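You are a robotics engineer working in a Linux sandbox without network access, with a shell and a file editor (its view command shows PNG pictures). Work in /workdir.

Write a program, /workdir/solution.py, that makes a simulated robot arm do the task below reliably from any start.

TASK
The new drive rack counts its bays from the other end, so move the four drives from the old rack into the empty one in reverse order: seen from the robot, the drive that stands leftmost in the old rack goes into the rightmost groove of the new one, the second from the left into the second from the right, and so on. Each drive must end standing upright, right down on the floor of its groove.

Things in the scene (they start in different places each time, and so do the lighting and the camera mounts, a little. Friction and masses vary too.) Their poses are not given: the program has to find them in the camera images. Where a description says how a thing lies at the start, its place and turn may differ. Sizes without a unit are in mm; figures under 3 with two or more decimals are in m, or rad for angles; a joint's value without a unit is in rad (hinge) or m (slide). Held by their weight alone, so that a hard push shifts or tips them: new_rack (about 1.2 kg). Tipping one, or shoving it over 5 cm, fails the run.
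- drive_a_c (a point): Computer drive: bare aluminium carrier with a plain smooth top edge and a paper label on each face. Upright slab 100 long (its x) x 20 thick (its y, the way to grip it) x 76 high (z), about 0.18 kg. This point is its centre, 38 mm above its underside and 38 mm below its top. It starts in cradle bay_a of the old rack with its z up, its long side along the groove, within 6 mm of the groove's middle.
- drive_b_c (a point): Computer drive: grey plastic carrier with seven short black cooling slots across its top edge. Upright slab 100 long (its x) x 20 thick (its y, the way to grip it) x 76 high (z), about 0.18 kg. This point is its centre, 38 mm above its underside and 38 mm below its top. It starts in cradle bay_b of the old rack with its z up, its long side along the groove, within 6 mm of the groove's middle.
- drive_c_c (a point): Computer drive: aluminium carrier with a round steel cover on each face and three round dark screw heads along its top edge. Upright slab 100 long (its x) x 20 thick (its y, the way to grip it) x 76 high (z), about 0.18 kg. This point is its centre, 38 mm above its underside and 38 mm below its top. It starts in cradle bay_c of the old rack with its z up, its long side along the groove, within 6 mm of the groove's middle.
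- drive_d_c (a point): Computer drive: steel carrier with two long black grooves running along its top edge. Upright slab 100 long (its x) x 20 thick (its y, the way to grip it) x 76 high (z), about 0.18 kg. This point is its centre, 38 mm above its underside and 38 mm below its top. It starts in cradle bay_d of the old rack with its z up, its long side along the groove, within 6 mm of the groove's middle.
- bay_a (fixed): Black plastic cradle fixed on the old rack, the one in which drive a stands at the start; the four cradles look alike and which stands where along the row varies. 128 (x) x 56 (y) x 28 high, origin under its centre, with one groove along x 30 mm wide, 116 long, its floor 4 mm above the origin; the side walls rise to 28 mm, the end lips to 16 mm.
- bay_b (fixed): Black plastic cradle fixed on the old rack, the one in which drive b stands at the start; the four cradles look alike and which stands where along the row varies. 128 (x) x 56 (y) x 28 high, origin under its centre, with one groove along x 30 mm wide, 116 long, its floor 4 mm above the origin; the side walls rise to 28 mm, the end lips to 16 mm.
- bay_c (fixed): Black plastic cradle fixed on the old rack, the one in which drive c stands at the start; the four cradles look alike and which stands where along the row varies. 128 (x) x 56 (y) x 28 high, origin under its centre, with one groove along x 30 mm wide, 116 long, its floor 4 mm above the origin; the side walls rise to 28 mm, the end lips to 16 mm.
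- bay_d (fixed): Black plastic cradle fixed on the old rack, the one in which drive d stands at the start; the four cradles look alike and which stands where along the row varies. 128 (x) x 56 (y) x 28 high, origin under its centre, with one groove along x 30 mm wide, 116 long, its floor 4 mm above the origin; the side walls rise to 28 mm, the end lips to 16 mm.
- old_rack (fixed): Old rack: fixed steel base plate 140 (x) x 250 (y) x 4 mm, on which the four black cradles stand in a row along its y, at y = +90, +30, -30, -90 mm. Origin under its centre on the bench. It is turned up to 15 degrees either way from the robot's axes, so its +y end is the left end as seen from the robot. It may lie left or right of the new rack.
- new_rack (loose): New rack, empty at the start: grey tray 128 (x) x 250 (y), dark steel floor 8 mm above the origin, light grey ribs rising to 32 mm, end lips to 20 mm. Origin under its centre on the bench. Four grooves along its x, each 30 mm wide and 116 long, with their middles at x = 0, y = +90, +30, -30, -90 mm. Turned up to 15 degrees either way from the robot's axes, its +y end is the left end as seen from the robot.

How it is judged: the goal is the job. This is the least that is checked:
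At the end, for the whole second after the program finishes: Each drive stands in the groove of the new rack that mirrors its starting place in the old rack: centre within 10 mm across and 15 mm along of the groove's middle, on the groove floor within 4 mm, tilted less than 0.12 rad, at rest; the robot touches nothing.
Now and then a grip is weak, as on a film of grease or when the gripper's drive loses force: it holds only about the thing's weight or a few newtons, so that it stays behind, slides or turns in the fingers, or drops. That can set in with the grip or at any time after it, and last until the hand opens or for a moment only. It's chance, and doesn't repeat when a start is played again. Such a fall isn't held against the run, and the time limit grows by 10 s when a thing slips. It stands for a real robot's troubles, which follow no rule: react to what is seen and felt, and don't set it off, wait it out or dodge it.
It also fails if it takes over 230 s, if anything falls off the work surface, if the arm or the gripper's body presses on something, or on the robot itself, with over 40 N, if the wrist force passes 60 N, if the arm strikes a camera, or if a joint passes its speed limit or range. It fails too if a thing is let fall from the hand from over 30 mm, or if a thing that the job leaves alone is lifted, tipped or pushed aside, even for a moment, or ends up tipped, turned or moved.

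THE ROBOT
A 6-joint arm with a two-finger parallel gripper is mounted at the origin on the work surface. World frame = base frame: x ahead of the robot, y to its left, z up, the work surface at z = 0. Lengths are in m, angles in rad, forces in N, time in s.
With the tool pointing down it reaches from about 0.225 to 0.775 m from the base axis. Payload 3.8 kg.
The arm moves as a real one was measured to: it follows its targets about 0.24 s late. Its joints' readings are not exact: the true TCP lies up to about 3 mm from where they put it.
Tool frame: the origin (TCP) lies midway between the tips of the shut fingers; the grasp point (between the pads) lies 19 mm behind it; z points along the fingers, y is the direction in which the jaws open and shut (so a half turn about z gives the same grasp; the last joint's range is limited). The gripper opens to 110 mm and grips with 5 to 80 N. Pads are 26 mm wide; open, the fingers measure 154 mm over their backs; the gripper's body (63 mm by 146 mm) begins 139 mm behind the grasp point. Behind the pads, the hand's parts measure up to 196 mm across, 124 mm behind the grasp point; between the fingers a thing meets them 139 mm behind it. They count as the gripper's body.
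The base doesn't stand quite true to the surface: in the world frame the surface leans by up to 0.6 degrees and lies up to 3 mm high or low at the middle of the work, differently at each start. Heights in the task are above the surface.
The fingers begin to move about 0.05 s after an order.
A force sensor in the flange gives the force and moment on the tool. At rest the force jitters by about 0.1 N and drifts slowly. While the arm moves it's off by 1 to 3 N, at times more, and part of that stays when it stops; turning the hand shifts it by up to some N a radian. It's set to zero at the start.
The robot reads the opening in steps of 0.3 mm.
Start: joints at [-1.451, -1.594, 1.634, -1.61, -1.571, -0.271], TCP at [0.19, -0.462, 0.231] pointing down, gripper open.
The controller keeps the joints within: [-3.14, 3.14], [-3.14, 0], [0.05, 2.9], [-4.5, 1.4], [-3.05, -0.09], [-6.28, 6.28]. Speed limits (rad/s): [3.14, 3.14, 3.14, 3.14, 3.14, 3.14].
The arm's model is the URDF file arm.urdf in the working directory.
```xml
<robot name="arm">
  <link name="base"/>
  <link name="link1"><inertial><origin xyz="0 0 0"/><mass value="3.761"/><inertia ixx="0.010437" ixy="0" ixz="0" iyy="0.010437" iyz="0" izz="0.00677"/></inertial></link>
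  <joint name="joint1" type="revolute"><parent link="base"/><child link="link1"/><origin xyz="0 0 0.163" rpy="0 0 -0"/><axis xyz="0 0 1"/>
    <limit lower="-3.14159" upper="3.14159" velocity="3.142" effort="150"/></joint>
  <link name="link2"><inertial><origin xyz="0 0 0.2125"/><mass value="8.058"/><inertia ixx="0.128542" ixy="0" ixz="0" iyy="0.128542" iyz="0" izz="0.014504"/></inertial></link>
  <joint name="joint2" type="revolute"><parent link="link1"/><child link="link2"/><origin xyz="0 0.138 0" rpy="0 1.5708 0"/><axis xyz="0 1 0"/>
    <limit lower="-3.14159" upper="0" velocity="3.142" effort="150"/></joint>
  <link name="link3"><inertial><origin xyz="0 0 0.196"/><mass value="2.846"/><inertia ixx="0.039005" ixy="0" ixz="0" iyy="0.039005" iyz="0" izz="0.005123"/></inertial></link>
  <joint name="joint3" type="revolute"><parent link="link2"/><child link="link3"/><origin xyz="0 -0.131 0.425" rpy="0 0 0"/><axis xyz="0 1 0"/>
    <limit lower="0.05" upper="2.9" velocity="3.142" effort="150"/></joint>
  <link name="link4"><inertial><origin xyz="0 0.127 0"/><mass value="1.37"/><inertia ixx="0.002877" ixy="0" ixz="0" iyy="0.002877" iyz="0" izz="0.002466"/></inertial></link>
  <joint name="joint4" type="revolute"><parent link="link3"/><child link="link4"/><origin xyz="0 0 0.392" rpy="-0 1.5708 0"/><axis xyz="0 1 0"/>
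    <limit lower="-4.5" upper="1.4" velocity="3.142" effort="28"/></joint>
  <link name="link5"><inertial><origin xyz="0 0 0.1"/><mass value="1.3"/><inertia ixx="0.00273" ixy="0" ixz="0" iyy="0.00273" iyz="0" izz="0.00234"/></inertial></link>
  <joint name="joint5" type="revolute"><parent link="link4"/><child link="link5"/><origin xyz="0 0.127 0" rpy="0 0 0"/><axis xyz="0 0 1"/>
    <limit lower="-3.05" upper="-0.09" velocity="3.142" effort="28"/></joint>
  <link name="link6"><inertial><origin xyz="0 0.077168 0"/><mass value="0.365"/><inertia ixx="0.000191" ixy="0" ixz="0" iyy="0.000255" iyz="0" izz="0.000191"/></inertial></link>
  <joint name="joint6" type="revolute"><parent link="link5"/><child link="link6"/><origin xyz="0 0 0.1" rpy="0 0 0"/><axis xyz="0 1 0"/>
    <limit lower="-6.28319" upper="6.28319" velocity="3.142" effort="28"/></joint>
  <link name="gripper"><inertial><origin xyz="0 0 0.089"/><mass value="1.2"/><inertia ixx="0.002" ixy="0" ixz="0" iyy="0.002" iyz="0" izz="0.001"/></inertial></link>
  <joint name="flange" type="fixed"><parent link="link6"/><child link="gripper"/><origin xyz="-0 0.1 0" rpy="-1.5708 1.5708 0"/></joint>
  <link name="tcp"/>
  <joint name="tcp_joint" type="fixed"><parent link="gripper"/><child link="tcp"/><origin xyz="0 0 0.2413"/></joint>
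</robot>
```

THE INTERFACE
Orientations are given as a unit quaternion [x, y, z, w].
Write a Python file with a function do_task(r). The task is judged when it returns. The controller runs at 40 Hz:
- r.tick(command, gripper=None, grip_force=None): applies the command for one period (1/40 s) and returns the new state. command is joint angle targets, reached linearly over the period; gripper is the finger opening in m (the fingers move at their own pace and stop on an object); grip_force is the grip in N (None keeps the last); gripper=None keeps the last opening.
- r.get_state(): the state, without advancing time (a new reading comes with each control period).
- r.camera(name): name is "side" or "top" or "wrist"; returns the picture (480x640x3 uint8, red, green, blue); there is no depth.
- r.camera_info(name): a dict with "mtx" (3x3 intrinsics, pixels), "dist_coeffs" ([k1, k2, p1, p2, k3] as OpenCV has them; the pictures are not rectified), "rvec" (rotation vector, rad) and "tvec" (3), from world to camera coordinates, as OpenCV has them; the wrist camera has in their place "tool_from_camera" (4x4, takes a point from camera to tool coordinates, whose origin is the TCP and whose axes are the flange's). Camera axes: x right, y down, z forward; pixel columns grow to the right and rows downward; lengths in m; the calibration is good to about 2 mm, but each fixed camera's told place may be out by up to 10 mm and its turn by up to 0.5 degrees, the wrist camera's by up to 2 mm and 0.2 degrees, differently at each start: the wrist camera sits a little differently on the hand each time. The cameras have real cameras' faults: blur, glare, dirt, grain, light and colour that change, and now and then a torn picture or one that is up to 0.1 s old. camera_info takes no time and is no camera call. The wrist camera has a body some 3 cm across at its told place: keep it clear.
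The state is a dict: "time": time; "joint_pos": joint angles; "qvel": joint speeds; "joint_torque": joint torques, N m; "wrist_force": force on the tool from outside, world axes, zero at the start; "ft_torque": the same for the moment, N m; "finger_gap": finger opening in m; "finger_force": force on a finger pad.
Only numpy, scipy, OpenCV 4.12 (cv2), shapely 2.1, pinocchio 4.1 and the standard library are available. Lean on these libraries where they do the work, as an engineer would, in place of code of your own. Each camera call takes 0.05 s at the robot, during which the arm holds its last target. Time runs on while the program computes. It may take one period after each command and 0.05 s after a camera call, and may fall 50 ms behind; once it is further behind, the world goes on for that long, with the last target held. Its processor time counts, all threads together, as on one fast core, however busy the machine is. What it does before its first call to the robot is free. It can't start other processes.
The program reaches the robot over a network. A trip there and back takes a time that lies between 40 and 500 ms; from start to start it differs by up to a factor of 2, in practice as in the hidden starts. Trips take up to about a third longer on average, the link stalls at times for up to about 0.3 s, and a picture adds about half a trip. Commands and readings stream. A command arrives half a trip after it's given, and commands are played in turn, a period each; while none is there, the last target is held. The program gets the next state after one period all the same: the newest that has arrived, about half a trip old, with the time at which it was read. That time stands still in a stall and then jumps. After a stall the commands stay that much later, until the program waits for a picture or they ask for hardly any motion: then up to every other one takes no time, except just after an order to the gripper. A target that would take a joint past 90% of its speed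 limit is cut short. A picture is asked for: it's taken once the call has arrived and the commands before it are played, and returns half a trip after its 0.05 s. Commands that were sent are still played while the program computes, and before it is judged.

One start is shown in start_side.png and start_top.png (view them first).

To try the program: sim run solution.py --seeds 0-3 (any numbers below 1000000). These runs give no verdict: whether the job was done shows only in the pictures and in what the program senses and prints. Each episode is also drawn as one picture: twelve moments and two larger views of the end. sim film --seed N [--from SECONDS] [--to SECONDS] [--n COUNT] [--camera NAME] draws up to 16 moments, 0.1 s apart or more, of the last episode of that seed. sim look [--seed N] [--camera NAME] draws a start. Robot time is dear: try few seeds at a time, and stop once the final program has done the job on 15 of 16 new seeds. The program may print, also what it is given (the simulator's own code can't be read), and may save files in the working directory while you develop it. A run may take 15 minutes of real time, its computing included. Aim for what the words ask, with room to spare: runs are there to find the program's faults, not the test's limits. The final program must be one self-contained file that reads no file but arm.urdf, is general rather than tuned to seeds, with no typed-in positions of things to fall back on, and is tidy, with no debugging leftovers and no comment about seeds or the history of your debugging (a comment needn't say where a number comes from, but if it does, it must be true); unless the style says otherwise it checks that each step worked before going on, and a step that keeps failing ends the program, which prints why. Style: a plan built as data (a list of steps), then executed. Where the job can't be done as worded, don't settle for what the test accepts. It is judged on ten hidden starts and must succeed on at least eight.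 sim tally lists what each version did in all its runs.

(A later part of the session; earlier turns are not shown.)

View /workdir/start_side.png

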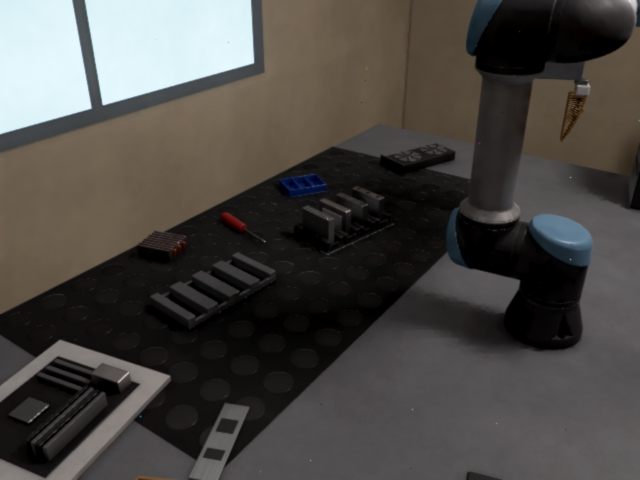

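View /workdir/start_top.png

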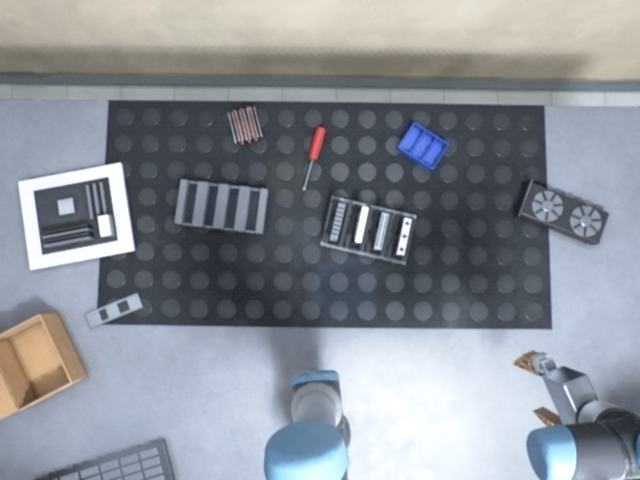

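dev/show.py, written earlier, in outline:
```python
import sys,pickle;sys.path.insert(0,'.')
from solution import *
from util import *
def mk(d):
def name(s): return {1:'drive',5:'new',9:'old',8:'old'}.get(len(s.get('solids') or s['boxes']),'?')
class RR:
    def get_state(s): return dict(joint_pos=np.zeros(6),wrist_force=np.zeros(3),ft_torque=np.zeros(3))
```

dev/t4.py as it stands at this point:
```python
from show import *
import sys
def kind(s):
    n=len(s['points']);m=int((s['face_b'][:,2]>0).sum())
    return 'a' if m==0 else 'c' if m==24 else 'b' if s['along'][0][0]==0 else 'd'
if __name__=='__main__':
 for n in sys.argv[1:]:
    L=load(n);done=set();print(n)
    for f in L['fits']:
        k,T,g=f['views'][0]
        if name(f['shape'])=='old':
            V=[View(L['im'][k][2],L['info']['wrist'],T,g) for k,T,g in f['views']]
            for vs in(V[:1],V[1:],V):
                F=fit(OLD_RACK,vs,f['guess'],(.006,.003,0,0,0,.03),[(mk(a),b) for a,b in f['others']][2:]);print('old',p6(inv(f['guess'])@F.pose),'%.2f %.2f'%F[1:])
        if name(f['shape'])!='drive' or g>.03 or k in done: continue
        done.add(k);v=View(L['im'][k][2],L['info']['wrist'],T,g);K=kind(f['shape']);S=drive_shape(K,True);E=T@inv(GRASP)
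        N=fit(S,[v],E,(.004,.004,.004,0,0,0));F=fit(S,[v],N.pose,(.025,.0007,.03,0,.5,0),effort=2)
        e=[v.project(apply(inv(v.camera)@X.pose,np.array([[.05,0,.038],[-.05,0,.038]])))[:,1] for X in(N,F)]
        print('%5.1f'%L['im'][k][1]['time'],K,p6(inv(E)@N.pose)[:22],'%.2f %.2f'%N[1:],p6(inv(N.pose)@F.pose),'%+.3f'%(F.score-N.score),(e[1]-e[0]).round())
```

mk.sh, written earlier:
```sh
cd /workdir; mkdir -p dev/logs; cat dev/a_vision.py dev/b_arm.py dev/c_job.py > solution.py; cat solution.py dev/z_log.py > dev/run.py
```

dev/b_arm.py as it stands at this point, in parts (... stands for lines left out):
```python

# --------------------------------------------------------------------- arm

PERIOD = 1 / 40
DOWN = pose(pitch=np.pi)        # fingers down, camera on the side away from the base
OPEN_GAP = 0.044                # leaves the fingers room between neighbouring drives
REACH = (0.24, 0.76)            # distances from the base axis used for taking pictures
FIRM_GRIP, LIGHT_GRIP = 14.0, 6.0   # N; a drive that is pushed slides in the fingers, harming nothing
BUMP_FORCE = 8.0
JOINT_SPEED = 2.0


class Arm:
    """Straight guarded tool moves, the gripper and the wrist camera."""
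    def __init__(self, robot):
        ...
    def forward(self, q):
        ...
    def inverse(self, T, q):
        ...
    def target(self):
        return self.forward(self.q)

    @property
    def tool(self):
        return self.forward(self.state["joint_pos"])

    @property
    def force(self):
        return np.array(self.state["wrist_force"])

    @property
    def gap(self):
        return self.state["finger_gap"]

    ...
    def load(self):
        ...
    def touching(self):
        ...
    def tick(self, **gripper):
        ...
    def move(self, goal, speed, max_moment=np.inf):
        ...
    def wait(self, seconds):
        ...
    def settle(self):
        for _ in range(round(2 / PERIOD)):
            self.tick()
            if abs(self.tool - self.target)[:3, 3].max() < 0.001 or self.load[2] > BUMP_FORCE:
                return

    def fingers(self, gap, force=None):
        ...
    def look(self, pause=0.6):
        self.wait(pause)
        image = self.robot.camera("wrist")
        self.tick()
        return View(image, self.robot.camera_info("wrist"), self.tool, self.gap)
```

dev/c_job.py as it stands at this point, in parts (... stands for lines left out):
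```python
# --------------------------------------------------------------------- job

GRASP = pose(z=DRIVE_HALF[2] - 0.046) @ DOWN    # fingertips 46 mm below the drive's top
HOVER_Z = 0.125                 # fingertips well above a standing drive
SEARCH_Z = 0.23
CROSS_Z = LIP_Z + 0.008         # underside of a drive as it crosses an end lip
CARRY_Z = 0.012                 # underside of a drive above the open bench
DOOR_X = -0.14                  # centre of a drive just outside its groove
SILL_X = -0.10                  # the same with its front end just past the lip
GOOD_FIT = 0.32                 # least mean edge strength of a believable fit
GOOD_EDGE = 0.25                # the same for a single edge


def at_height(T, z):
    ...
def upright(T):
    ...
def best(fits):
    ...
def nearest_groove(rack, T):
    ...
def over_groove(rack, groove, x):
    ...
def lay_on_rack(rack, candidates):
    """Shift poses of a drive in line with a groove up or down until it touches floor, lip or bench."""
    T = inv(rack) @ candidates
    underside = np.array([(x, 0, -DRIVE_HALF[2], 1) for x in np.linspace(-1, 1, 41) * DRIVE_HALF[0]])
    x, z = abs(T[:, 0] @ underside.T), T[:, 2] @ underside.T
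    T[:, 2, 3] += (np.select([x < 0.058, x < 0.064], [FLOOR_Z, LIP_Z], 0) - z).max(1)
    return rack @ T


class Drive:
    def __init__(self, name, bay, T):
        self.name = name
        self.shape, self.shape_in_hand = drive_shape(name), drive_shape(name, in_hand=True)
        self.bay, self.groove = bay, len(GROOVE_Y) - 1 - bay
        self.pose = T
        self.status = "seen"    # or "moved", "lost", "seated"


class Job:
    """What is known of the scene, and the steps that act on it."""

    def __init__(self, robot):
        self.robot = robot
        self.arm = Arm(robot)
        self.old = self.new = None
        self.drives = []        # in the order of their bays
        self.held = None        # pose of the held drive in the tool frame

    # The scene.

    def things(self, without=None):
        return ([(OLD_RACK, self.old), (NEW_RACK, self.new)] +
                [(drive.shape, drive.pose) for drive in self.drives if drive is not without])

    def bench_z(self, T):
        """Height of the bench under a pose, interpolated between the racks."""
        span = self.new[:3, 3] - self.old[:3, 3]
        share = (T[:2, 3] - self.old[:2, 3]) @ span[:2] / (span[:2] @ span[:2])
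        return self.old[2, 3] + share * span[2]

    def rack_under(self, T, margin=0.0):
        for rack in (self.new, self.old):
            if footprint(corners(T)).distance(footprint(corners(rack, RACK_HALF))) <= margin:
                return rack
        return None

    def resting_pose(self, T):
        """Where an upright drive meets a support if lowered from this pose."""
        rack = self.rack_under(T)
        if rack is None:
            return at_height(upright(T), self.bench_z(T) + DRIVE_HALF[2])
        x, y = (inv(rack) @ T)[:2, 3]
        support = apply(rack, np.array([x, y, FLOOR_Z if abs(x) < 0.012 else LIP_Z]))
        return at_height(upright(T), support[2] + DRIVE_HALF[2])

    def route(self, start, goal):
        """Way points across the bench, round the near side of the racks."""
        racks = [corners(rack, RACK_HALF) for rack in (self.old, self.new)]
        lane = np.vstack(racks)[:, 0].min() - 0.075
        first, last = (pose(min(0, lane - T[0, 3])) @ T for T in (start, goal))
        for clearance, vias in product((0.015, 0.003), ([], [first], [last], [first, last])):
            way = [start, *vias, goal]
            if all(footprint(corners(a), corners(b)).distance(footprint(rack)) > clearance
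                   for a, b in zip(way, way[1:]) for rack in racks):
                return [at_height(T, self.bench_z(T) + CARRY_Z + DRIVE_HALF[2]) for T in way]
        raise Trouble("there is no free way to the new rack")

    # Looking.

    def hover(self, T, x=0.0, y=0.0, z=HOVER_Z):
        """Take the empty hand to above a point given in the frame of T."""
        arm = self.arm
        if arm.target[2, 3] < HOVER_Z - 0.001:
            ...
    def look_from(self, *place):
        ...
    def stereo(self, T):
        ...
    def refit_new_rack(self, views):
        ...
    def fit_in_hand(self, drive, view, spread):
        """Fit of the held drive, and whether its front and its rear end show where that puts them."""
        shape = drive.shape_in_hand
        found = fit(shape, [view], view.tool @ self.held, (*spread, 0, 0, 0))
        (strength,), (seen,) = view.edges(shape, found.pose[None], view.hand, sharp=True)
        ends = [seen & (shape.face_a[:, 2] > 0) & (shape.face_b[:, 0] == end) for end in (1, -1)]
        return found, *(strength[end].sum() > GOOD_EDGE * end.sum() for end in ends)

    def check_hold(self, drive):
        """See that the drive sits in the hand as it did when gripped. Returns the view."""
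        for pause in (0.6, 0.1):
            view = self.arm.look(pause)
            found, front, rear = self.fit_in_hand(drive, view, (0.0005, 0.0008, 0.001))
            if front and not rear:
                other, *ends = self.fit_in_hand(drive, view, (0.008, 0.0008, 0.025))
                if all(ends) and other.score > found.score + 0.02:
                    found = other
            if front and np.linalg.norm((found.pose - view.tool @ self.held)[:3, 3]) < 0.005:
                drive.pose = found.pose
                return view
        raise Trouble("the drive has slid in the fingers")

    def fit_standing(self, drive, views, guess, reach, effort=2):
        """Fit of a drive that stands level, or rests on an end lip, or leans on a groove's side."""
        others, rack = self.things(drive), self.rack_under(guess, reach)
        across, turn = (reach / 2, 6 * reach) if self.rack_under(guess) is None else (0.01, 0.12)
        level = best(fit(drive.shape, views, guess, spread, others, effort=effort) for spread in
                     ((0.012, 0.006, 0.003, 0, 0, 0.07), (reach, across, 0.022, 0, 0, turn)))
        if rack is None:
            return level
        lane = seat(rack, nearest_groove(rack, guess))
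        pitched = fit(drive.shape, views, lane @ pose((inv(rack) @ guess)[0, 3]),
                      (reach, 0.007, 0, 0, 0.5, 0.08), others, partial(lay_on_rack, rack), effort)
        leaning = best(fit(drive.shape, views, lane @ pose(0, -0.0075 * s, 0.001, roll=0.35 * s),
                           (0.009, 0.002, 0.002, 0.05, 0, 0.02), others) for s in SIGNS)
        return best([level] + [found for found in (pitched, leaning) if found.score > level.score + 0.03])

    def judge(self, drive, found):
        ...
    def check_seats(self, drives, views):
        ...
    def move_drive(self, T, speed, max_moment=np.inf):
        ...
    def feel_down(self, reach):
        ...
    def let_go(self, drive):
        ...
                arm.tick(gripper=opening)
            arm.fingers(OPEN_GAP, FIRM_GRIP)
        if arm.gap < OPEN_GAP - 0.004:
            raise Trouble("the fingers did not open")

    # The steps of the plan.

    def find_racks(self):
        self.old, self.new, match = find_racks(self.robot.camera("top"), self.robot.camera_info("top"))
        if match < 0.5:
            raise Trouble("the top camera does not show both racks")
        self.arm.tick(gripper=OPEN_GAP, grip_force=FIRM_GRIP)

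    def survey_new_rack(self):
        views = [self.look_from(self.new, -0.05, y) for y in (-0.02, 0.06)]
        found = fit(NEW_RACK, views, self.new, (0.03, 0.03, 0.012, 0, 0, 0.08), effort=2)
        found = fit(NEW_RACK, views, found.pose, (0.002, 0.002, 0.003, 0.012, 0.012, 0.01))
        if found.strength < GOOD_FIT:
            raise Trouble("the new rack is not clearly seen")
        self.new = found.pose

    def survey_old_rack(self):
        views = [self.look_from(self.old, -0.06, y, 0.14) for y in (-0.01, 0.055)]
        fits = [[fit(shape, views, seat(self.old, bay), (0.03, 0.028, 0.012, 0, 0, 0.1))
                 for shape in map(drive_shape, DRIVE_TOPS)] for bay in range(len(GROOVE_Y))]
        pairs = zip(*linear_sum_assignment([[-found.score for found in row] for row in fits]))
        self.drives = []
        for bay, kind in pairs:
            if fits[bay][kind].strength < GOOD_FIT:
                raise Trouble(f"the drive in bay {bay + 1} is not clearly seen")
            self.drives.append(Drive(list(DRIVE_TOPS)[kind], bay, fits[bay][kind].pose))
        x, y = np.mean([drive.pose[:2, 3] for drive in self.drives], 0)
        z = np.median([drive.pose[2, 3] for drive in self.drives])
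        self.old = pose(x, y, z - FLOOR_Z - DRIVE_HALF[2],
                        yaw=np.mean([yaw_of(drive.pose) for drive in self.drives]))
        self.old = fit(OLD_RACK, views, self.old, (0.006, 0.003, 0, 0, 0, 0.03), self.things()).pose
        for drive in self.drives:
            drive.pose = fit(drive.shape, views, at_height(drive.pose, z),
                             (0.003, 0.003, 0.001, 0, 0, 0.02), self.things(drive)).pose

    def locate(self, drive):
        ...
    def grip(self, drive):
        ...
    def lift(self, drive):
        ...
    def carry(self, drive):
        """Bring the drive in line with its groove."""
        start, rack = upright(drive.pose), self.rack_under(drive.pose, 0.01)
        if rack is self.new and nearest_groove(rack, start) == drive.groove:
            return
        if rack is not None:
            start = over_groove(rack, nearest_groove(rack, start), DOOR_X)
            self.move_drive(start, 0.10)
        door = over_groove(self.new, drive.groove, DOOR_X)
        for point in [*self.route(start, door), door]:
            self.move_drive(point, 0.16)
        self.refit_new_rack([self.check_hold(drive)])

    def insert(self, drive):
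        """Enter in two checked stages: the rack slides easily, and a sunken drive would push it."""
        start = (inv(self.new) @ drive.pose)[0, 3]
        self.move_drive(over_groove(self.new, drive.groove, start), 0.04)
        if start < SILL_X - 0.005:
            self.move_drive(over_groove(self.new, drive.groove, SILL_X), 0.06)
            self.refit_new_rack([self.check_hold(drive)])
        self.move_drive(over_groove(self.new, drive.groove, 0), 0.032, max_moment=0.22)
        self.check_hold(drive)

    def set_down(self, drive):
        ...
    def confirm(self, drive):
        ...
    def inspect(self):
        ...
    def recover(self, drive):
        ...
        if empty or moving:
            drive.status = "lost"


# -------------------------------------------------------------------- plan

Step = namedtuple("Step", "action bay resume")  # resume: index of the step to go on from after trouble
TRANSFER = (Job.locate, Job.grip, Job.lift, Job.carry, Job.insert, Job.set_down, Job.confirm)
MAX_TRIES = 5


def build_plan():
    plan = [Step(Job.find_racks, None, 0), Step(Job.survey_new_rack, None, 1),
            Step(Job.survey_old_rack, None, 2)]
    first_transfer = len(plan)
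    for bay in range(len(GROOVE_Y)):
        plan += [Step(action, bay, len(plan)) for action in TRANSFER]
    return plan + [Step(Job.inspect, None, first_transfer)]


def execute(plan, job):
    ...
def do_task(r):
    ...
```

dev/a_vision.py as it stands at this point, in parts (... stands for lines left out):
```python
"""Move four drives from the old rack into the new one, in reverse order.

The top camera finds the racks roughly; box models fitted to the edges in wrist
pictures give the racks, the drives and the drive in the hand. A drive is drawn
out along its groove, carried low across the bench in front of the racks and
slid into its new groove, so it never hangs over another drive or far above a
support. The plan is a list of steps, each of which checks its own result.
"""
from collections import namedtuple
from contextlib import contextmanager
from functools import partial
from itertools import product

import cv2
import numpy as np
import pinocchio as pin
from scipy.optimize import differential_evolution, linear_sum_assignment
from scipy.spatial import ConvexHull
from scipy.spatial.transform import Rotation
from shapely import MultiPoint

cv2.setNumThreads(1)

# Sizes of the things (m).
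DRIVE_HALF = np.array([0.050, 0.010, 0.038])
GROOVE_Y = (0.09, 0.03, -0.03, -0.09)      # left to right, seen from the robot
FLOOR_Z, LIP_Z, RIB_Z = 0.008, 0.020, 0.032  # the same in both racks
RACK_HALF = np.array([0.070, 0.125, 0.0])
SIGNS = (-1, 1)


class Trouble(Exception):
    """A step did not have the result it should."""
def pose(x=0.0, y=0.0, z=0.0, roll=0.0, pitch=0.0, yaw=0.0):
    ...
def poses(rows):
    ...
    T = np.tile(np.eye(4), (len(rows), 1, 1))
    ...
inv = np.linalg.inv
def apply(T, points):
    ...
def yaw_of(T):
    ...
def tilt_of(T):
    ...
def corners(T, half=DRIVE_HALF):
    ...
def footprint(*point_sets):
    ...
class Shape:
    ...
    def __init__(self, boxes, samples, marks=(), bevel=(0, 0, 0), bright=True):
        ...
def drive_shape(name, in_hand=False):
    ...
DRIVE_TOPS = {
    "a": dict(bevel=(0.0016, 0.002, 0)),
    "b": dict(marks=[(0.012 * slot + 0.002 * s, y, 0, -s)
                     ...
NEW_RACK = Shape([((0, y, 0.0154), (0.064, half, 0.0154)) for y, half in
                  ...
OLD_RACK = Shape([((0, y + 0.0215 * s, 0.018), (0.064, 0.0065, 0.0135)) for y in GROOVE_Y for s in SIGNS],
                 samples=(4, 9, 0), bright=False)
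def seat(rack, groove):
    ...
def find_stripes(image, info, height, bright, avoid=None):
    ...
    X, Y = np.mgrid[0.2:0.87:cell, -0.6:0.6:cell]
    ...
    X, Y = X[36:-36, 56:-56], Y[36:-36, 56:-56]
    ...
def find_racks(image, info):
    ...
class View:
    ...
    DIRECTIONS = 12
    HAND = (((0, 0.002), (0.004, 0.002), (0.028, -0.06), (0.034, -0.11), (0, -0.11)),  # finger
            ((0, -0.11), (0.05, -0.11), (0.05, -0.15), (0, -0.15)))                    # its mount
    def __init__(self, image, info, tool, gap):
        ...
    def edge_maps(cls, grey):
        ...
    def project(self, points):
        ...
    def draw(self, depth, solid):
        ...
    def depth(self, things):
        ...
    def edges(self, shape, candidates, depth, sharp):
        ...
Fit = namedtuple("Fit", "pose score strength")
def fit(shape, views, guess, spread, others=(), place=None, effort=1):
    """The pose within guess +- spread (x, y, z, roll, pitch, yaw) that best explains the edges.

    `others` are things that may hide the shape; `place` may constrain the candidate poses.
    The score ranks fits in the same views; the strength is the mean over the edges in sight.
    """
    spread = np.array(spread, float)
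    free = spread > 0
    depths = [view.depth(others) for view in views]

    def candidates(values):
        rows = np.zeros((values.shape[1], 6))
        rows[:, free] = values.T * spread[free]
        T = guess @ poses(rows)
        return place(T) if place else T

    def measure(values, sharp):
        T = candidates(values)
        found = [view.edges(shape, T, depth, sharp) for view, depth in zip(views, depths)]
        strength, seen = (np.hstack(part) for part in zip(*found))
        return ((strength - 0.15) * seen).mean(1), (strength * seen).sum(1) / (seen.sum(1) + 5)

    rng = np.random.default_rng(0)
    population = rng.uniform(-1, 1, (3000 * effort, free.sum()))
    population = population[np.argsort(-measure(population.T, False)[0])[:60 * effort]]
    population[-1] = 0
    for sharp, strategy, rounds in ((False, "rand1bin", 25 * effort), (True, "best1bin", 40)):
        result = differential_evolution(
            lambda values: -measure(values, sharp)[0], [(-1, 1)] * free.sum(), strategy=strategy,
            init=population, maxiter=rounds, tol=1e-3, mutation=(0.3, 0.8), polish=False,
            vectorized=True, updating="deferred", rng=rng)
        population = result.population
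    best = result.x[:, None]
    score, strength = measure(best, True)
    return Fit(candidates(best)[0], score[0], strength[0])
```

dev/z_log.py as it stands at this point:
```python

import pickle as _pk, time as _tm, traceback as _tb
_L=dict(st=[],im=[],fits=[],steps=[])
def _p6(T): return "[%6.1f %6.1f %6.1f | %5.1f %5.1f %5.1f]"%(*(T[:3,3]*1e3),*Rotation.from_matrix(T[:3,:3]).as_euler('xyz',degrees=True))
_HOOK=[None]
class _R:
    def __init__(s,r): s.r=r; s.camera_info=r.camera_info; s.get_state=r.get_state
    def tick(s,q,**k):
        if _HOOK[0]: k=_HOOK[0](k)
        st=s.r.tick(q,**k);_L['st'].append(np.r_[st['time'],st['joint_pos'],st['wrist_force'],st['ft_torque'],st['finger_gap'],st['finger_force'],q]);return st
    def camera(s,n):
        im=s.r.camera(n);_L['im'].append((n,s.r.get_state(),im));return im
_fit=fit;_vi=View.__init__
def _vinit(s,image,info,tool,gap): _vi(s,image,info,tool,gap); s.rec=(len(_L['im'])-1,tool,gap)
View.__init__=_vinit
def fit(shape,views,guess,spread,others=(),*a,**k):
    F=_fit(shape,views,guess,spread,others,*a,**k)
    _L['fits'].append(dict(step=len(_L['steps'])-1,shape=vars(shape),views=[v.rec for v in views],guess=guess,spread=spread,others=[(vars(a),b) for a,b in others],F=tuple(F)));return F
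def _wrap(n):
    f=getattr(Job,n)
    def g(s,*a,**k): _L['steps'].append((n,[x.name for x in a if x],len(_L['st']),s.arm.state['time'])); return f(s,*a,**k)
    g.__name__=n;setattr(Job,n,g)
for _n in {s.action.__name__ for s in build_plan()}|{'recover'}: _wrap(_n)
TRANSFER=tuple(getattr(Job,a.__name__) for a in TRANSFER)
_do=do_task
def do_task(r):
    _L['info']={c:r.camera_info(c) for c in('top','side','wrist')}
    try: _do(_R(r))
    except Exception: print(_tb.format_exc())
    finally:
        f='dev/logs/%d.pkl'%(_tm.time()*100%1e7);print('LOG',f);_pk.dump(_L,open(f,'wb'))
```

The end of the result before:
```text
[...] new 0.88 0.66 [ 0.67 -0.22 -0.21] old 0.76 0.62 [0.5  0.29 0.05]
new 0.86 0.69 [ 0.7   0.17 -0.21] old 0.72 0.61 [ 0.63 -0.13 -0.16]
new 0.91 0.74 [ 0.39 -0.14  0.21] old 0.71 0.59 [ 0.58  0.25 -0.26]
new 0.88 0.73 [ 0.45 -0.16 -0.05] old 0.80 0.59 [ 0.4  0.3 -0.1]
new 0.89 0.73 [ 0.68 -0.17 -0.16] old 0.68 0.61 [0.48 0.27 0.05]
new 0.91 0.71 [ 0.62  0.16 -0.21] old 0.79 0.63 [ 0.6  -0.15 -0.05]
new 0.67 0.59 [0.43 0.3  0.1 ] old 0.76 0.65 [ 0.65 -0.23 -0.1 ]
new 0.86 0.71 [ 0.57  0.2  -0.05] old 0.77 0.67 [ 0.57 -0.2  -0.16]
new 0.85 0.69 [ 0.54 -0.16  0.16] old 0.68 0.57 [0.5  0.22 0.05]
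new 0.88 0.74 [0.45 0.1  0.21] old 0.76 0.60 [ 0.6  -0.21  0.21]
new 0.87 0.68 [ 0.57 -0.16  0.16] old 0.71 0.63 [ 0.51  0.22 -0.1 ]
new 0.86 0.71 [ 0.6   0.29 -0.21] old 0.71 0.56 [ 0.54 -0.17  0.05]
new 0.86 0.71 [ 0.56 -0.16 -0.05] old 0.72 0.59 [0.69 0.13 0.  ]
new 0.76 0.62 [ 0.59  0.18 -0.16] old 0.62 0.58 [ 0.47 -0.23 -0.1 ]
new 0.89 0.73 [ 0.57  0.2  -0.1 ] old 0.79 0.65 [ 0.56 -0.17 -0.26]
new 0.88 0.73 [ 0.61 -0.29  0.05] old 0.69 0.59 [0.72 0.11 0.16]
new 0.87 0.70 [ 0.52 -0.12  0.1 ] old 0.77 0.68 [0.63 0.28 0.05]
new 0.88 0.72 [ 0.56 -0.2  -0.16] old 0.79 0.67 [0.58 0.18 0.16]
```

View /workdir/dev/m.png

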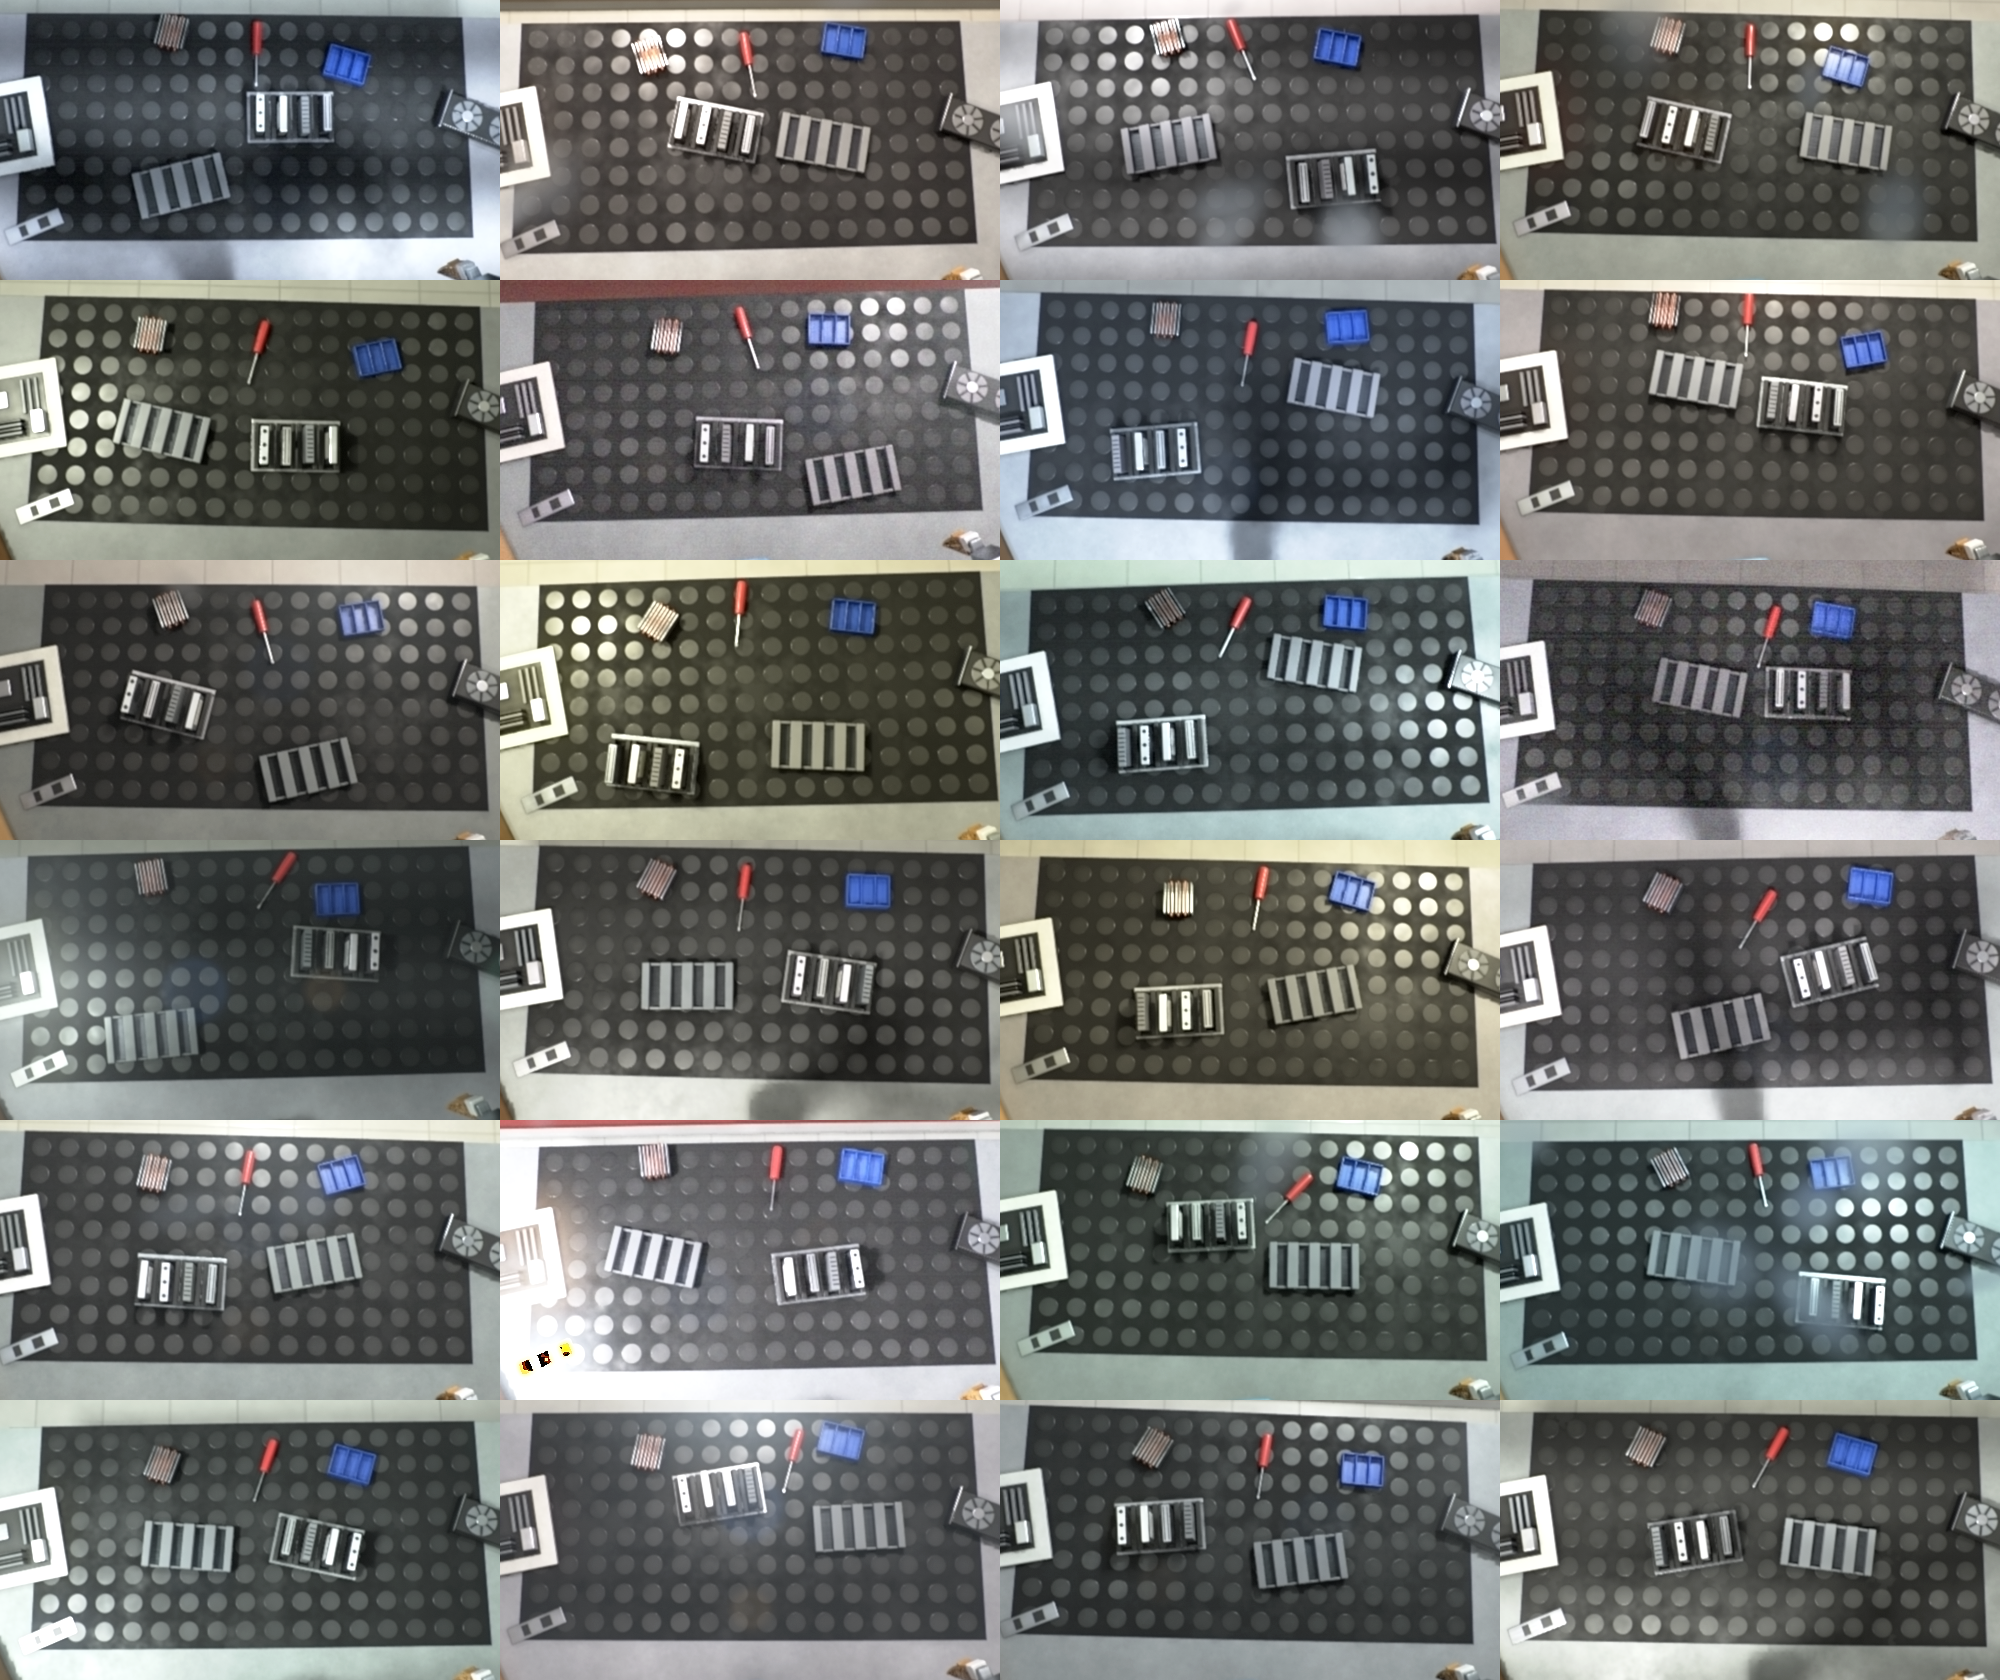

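```bash
cd /workdir; python3 - <<'E'
def rep(s,a,b):
    assert a in s,a
    return s.replace(a,b)
s=open('dev/b_arm.py').read()
s=rep(s,'''        self.wait(pause)
        image = self.robot.camera("wrist")
        self.tick()
''','''        """A wrist picture, taken again if the arm had not yet arrived."""
        self.wait(pause)
        for _ in range(2):
            image = self.robot.camera("wrist")
            self.tick()
            if self.arrived:
                break
''')
s=rep(s,"if abs(self.tool - self.target)[:3, 3].max() < 0.001 or","if self.arrived or")
s=rep(s,"    @property\n    def force(","    @property\n    def arrived(self):\n        return abs(self.tool - self.target)[:3, 3].max() < 0.001\n\n    @property\n    def force(")
s=rep(s,"REACH = (0.24, 0.76)            # distances from the base axis used for taking pictures","REACH = (0.235, 0.76)           # comfortable distances from the base axis")
s=rep(s,"# N; a drive that is pushed slides in the fingers, harming nothing","# N; low, so that a drive that is pushed hard slides instead")
open('dev/b_arm.py','w').write(s)

s=open('dev/c_job.py').read()
a=s.index("    def route(");b=s.index("    # Looking.")
s=s[:a]+'''    def low_route(self, start, groove):
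        """Way points out of the groove, past the racks' near side, to the door of a new groove.

        None if the racks or the robot's base leave no room for that.
        """
        racks = [(rack, footprint(corners(rack, RACK_HALF))) for rack in (self.old, self.new)]

        def free(a, b, clearance, through=None):
            swept = footprint(corners(a), corners(b))
            return (LineString([a[:2, 3], b[:2, 3]]).distance(Point(0, 0)) > REACH[0] and
                    all(swept.distance(area) > clearance for rack, area in racks if rack is not through))

        source, outside = self.rack_under(start, 0.01), start
        if source is not None:
            outside = over_groove(source, nearest_groove(source, start), DOOR_X)
        door = over_groove(self.new, groove, DOOR_X)
        if not (free(start, outside, 0.008, source) and
                free(door, seat(self.new, groove), 0.008, self.new)):
            return None
        lane = min(area.bounds[0] for _, area in racks) - 0.075
        first, last = (pose(min(0, lane - T[0, 3])) @ T for T in (outside, door))
        for clearance, vias in product((0.015, 0.008), ([], [first], [last], [first, last])):
            way = [outside, *vias, door]
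            if all(free(a, b, clearance) for a, b in zip(way, way[1:])):
                low = [at_height(T, self.bench_z(T) + CARRY_Z + DRIVE_HALF[2]) for T in way]
                return [outside, *low, door]
        return None

'''+s[b:]
a=s.index("        if rack is not None:\n            start = over_groove");b=s.index("    def insert(")
s=s[:a]+'''        goal = seat(self.new, drive.groove)
        way = (self.low_route(start, drive.groove) or
               [at_height(T, self.bench_z(T) + OVER_Z + DRIVE_HALF[2]) for T in (start, goal)])
        self.move_drive(way[0], 0.10)
        for point in way[1:]:
            self.move_drive(point, 0.16)
        self.refit_new_rack([self.check_hold(drive)])

'''+s[b:]
s=rep(s,"DOOR_X = -0.14 ","OVER_Z = 0.105                  # the same when it has to pass over other drives\nDOOR_X = -0.14 ")
s=rep(s,"        self.old = self.new = None\n","        self.home = self.arm.target\n        self.old = self.new = None\n")
s=rep(s,"    def find_racks(self):\n","    def find_racks(self):\n        self.arm.move(self.home, 0.25)\n")
s=rep(s,"        found = fit(NEW_RACK, views, self.new, (0.03, 0.03, 0.012, 0, 0, 0.08), effort=2)\n","        found = best(fit(NEW_RACK, views, self.new @ pose(0, y), (0.03, 0.03, 0.012, 0, 0, 0.08))\n                     for y in (-PITCH, 0, PITCH))\n")
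a=s.index("        fits = [[fit(shape, views, seat(self.old, bay)");b=s.index("        pairs = zip(")
s=s[:a]+'''        row = [[fit(shape, views, seat(self.old, 0) @ pose(0, -PITCH * bay), (0.03, 0.028, 0.012, 0, 0, 0.1))
                for shape in map(drive_shape, DRIVE_TOPS)] for bay in range(-1, 5)]
        fits = max((row[:4], row[1:5], row[2:]), key=lambda four: sum(best(f).score for f in four))
'''+s[b:]
s=rep(s,"        row = [[fit(shape, views, seat(self.old, 0) @ pose(0, -PITCH * bay), (0.03, 0.028, 0.012, 0, 0, 0.1))\n                for shape in map(drive_shape, DRIVE_TOPS)] for bay in range(-1, 5)]","        places = [seat(self.old, 0) @ pose(0, -PITCH * bay) for bay in range(-1, 5)]\n        row = [[fit(shape, views, place, (0.03, 0.028, 0.012, 0, 0, 0.1))\n                for shape in map(drive_shape, DRIVE_TOPS)] for place in places]")
s=rep(s,"for found in row] for row in fits","for found in kinds] for kinds in fits")
s=rep(s,"    def survey_old_rack(self):\n",'    def survey_old_rack(self):\n        """Find and tell apart the four drives; the rough pose may be out by one bay."""\n')
s=rep(s,'''    plan = [Step(Job.find_racks, None, 0), Step(Job.survey_new_rack, None, 1),
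            Step(Job.survey_old_rack, None, 2)]''','''    plan = [Step(action, None, 0) for action in SURVEY]''')
s=rep(s,"TRANSFER = (","SURVEY = (Job.find_racks, Job.survey_new_rack, Job.survey_old_rack)\nTRANSFER = (")
s=rep(s,"[found for found in (pitched, leaning) if found.score >","[f for f in (pitched, leaning) if f.score >")
open('dev/c_job.py','w').write(s)
s=open('dev/a_vision.py').read()
s=rep(s,"import MultiPoint","import LineString, MultiPoint, Point")
s=rep(s,"FLOOR_Z, LIP_Z, RIB_Z =","PITCH = 0.06\nFLOOR_Z, LIP_Z, RIB_Z =")
s=rep(s,'''slid into its new groove, so it never hangs over another drive or far above a
support. The plan is a list of steps, each of which checks its own result.''','''slid into its new groove, so that it cannot fall far; only where there is no room
for that is it lifted over the racks. The plan is a list of steps, each of which
checks its own result.''')
s=rep(s,"    best = result.x[:, None]\n    score, strength = measure(best, True)\n    return Fit(candidates(best)[0]","    winner = result.x[:, None]\n    score, strength = measure(winner, True)\n    return Fit(candidates(winner)[0]")
open('dev/a_vision.py','w').write(s)
s=open('dev/z_log.py').read().replace("_do=do_task","SURVEY=tuple(getattr(Job,a.__name__) for a in SURVEY)\n_do=do_task");open('dev/z_log.py','w').write(s)
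E
sh dev/mk.sh; python3 - <<'E'
import sys;sys.path.insert(0,'dev')
from show import *
J=Job(RR());g=np.random.default_rng(0);n=h=0
while n<2000:
    s=g.choice([-1,1]);J.old,J.new=(pose(g.uniform(.42,.68),k*g.uniform(.08,.33),yaw=g.uniform(-.26,.26)) for k in(s,-s))
    if footprint(corners(J.old,RACK_HALF)).distance(footprint(corners(J.new,RACK_HALF)))<.03: continue
    for b in range(4): n+=1;h+=J.low_route(over_groove(J.old,b,0),3-b) is None
print('share of high routes',h/n)
J.old,J.new=pose(.55,.2),pose(.55,-.2);print(len(J.low_route(pose(.4,0,.05),1)))
E
sim run dev/run.py --seeds 25,28,41
```

```text
share of high routes 0.004
4
seed 25: ran (164.93 s, 12.11 s of it while the program computed)
  peaks (forces smoothed over 0.04 s; joint_speed as a share of its limit): {'wrist_N': 12.62, 'joint_speed': 0.31}
  printed:
    20 s, lift (drive c): the drive has slid in the fingers
    66 s, lift (drive b): the drive has slid in the fingers
    drive c: bay 1 -> groove 4, +0.4 mm along, -0.5 across, -0.1 up, tilt 0.00 rad
    drive b: bay 2 -> groove 3, +0.2 mm along, +0.1 across, +0.0 up, tilt 0.00 rad
    drive a: bay 3 -> groove 2, +0.2 mm along, +0.4 across, -1.1 up, tilt 0.00 rad
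    drive d: bay 4 -> groove 1, +0.6 mm along, +0.1 across, -0.7 up, tilt 0.00 rad
    Done: all four drives stand in the new rack, in reverse order.
    LOG dev/logs/1771532.pkl
seed 28: ran (134.09 s, 9.71 s of it while the program computed)
  peaks (forces smoothed over 0.04 s; joint_speed as a share of its limit): {'wrist_N': 11.9, 'joint_speed': 0.4}
  printed:
    82 s, grip (drive b): the drive is not seen in the hand where it should be
    94 s, grip (drive b): the drive is not seen in the hand where it should be
    106 s, grip (drive b): the drive is not seen in the hand where it should be
    118 s, grip (drive b): the drive is not seen in the hand where it should be
    130 s, grip (drive b): the drive is not seen in the hand where it should be
    Stopped: grip (drive b) failed 5 times: the drive is not seen in the hand where it should be
    LOG dev/logs/1769627.pkl
seed 41: ran (132.05 s, 9.87 s of it while the program computed)
  peaks (forces smoothed over 0.04 s; joint_speed as a share of its limit): {'wrist_N': 12.3, 'joint_speed': 0.18}
  printed:
    drive c: bay 1 -> groove 4, +0.3 mm along, -0.7 across, -0.1 up, tilt 0.00 rad
    drive a: bay 2 -> groove 3, +0.4 mm along, -0.1 across, -1.7 up, tilt 0.00 rad
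    drive d: bay 3 -> groove 2, +1.3 mm along, -0.4 across, -0.3 up, tilt 0.00 rad
    drive b: bay 4 -> groove 1, +0.4 mm along, +0.3 across, -1.2 up, tilt 0.00 rad
    Done: all four drives stand in the new rack, in reverse order.
    LOG dev/logs/1769479.pkl
seed 25 drawn, picture: /workdir/pics/film_26_25.png
seed 28 drawn, picture: /workdir/pics/film_26_28.png
seed 41 drawn, picture: /workdir/pics/film_26_41.png
3 run
```

```bash
cd /workdir; python3 dev/show.py 1769627 fits 74 95; python3 dev/show.py 1769627 im 80 90
```

View /workdir/dev/m.png

```text
75.0 locate ['b']
75.0 grip ['b']
      drive [ 580.3  227.5   45.2 |   0.0  -0.0 -14.5] [  -0.3   -0.6    0.2 |  -0.0   0.0   0.0] 0.10 0.27
      drive [ 580.3  227.5   45.1 |   0.0  -0.0 -14.5] [  -0.4   -0.6    0.0 |  -0.0   0.0   0.0] 0.10 0.27
81.6 recover ['b']
84.1 locate ['b']
      drive [ 580.6  227.2   44.6 |   0.0   0.0 -14.6] [   0.0   -0.8   -0.5 |   0.0   0.0  -0.0] 0.37 0.57
      drive [ 580.6  227.2   44.6 |   0.0   0.0 -14.6] [   0.0   -0.8   -0.5 |   0.0   0.0  -0.0] 0.37 0.57
      drive [ 580.6  227.2   45.2 |   0.0  -0.0 -14.6] [   0.1   -2.8    0.0 |   0.0  -0.0  -0.9] 0.36 0.56
      drive [ 571.6  241.7   45.3 | -17.4   0.0 -13.5] [  -7.7    1.9   -0.2 |   2.6   0.0   0.1] -0.08 0.05
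      drive [ 580.2  223.7   44.5 |  21.3   0.3 -14.4] [   4.8    0.6   -2.0 |   1.3   0.0  -0.8] -0.07 0.06
88.7 grip ['b']
      drive [ 580.4  226.8   45.7 |   0.0  -0.0 -14.6] [  -0.1   -0.5    1.0 |   0.0   0.0  -0.0] 0.11 0.28
      drive [ 580.0  227.0   44.6 |   0.0  -0.0 -14.6] [  -0.5   -0.3   -0.0 |   0.0   0.0  -0.0] 0.09 0.26
93.7 recover ['b']
```

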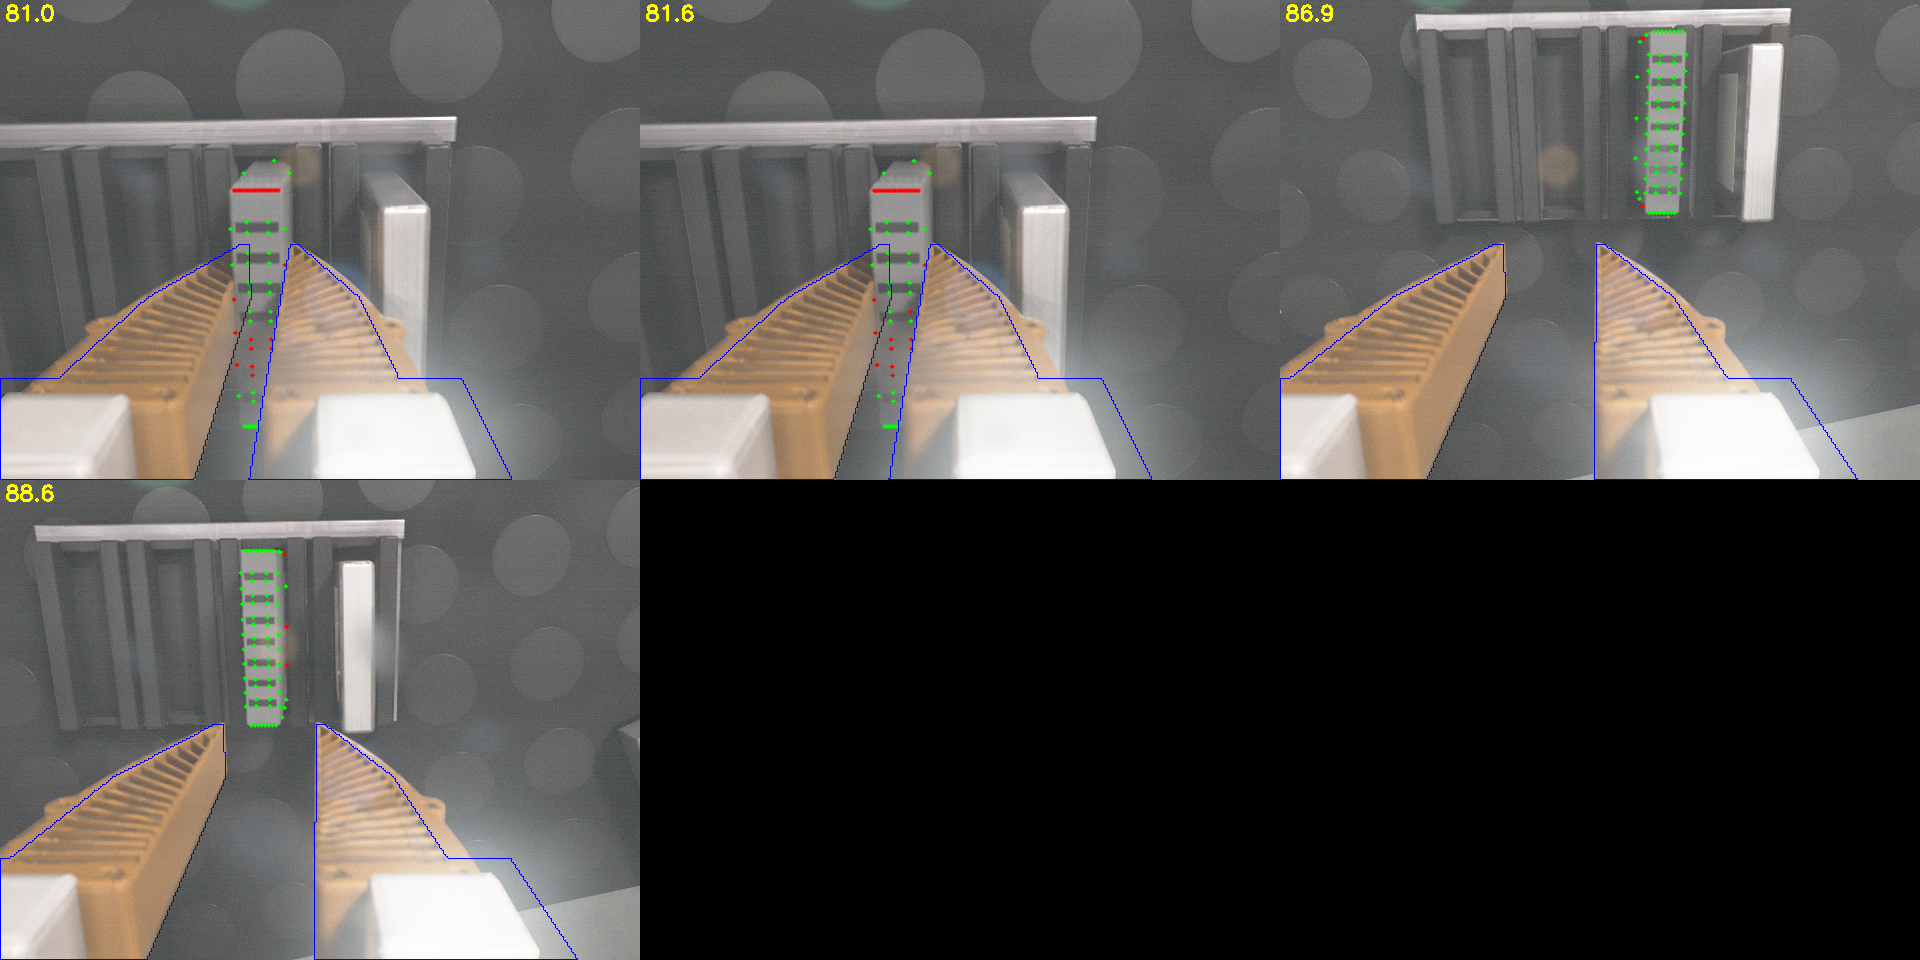

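```bash
cd /workdir; python3 - <<'E'
s=open('dev/c_job.py').read()
a=s.index("        ends = [seen &");b=s.index("    def check_hold(")
s=s[:a]+'''        across = seen & (shape.face_a[:, 2] > 0) & (abs(shape.along[:, 1]) > 0.5)
        x = shape.points[:, 0]
        front, marks, rear = (strength[across & part].sum() > GOOD_EDGE * (across & part).sum()
                              for part in (x > 0.047, (x > 0.02) & (x < 0.047), x < -0.047))
        return found, front or marks or (rear and found.strength > GOOD_EDGE), rear

'''+s[b:]
s=s.replace("its front and its rear end show where","its front and its rear part show where").replace("(0.008, 0.0008, 0.025)","(0.014, 0.0008, 0.025)")
open('dev/c_job.py','w').write(s)
E
sh dev/mk.sh; cat > dev/t8.py <<'E'
from t4 import *
from collections import Counter
C=Counter()
for n in sys.argv[1:]:
    L=load(n);done=set();J=Job(RR())
    for f in L['fits']:
        k,T,g=f['views'][0];st=L['steps'][f['step']]
        if name(f['shape'])!='drive' or g>.03 or k in done: continue
        done.add(k);v=View(L['im'][k][2],L['info']['wrist'],T,g);d=Drive(st[1][0],0,None);J.arm.look=lambda p=0:v
        if st[0]=='grip':
            J.held=inv(GRASP);F,ok,_=J.fit_in_hand(d,v,(.004,.004,.003));H=inv(T)@F.pose;C['grip',bool(ok)]+=1;continue
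        def chk(dz):
            J.held=H@pose(z=dz)
            try: J.check_hold(d);return True
            except Trouble: return False
        if chk(0):
            C['ok']+=1
            for dz in(.008,.018): C['missed',dz]+=chk(dz)
        else: print(n,st[0],st[1],round(L['im'][k][1]['time']),'slid')
print(C)
E
export OMP_NUM_THREADS=1; python3 dev/t8.py 1769627 1771532 & python3 dev/t8.py 1769479 1500538 & python3 dev/t8.py 1499949 1499129 & python3 dev/t8.py 1500497 1648641; wait
```

```text
Counter({'ok': 24, ('grip', True): 8, ('missed', 0.008): 1, ('missed', 0.018): 0})
1500538 lift ['d'] 47 slid
1500538 lift ['d'] 48 slid
Counter({'ok': 28, ('grip', True): 9, ('missed', 0.008): 0, ('missed', 0.018): 0})
1771532 lift ['c'] 19 slid
1771532 lift ['c'] 20 slid
1771532 lift ['b'] 66 slid
1771532 lift ['b'] 66 slid
Counter({'ok': 24, ('grip', True): 18, ('missed', 0.008): 0, ('missed', 0.018): 0})
1648641 carry ['c'] 120 slid
1648641 carry ['c'] 121 slid
Counter({'ok': 28, ('grip', True): 12, ('missed', 0.008): 0, ('missed', 0.018): 0})
```

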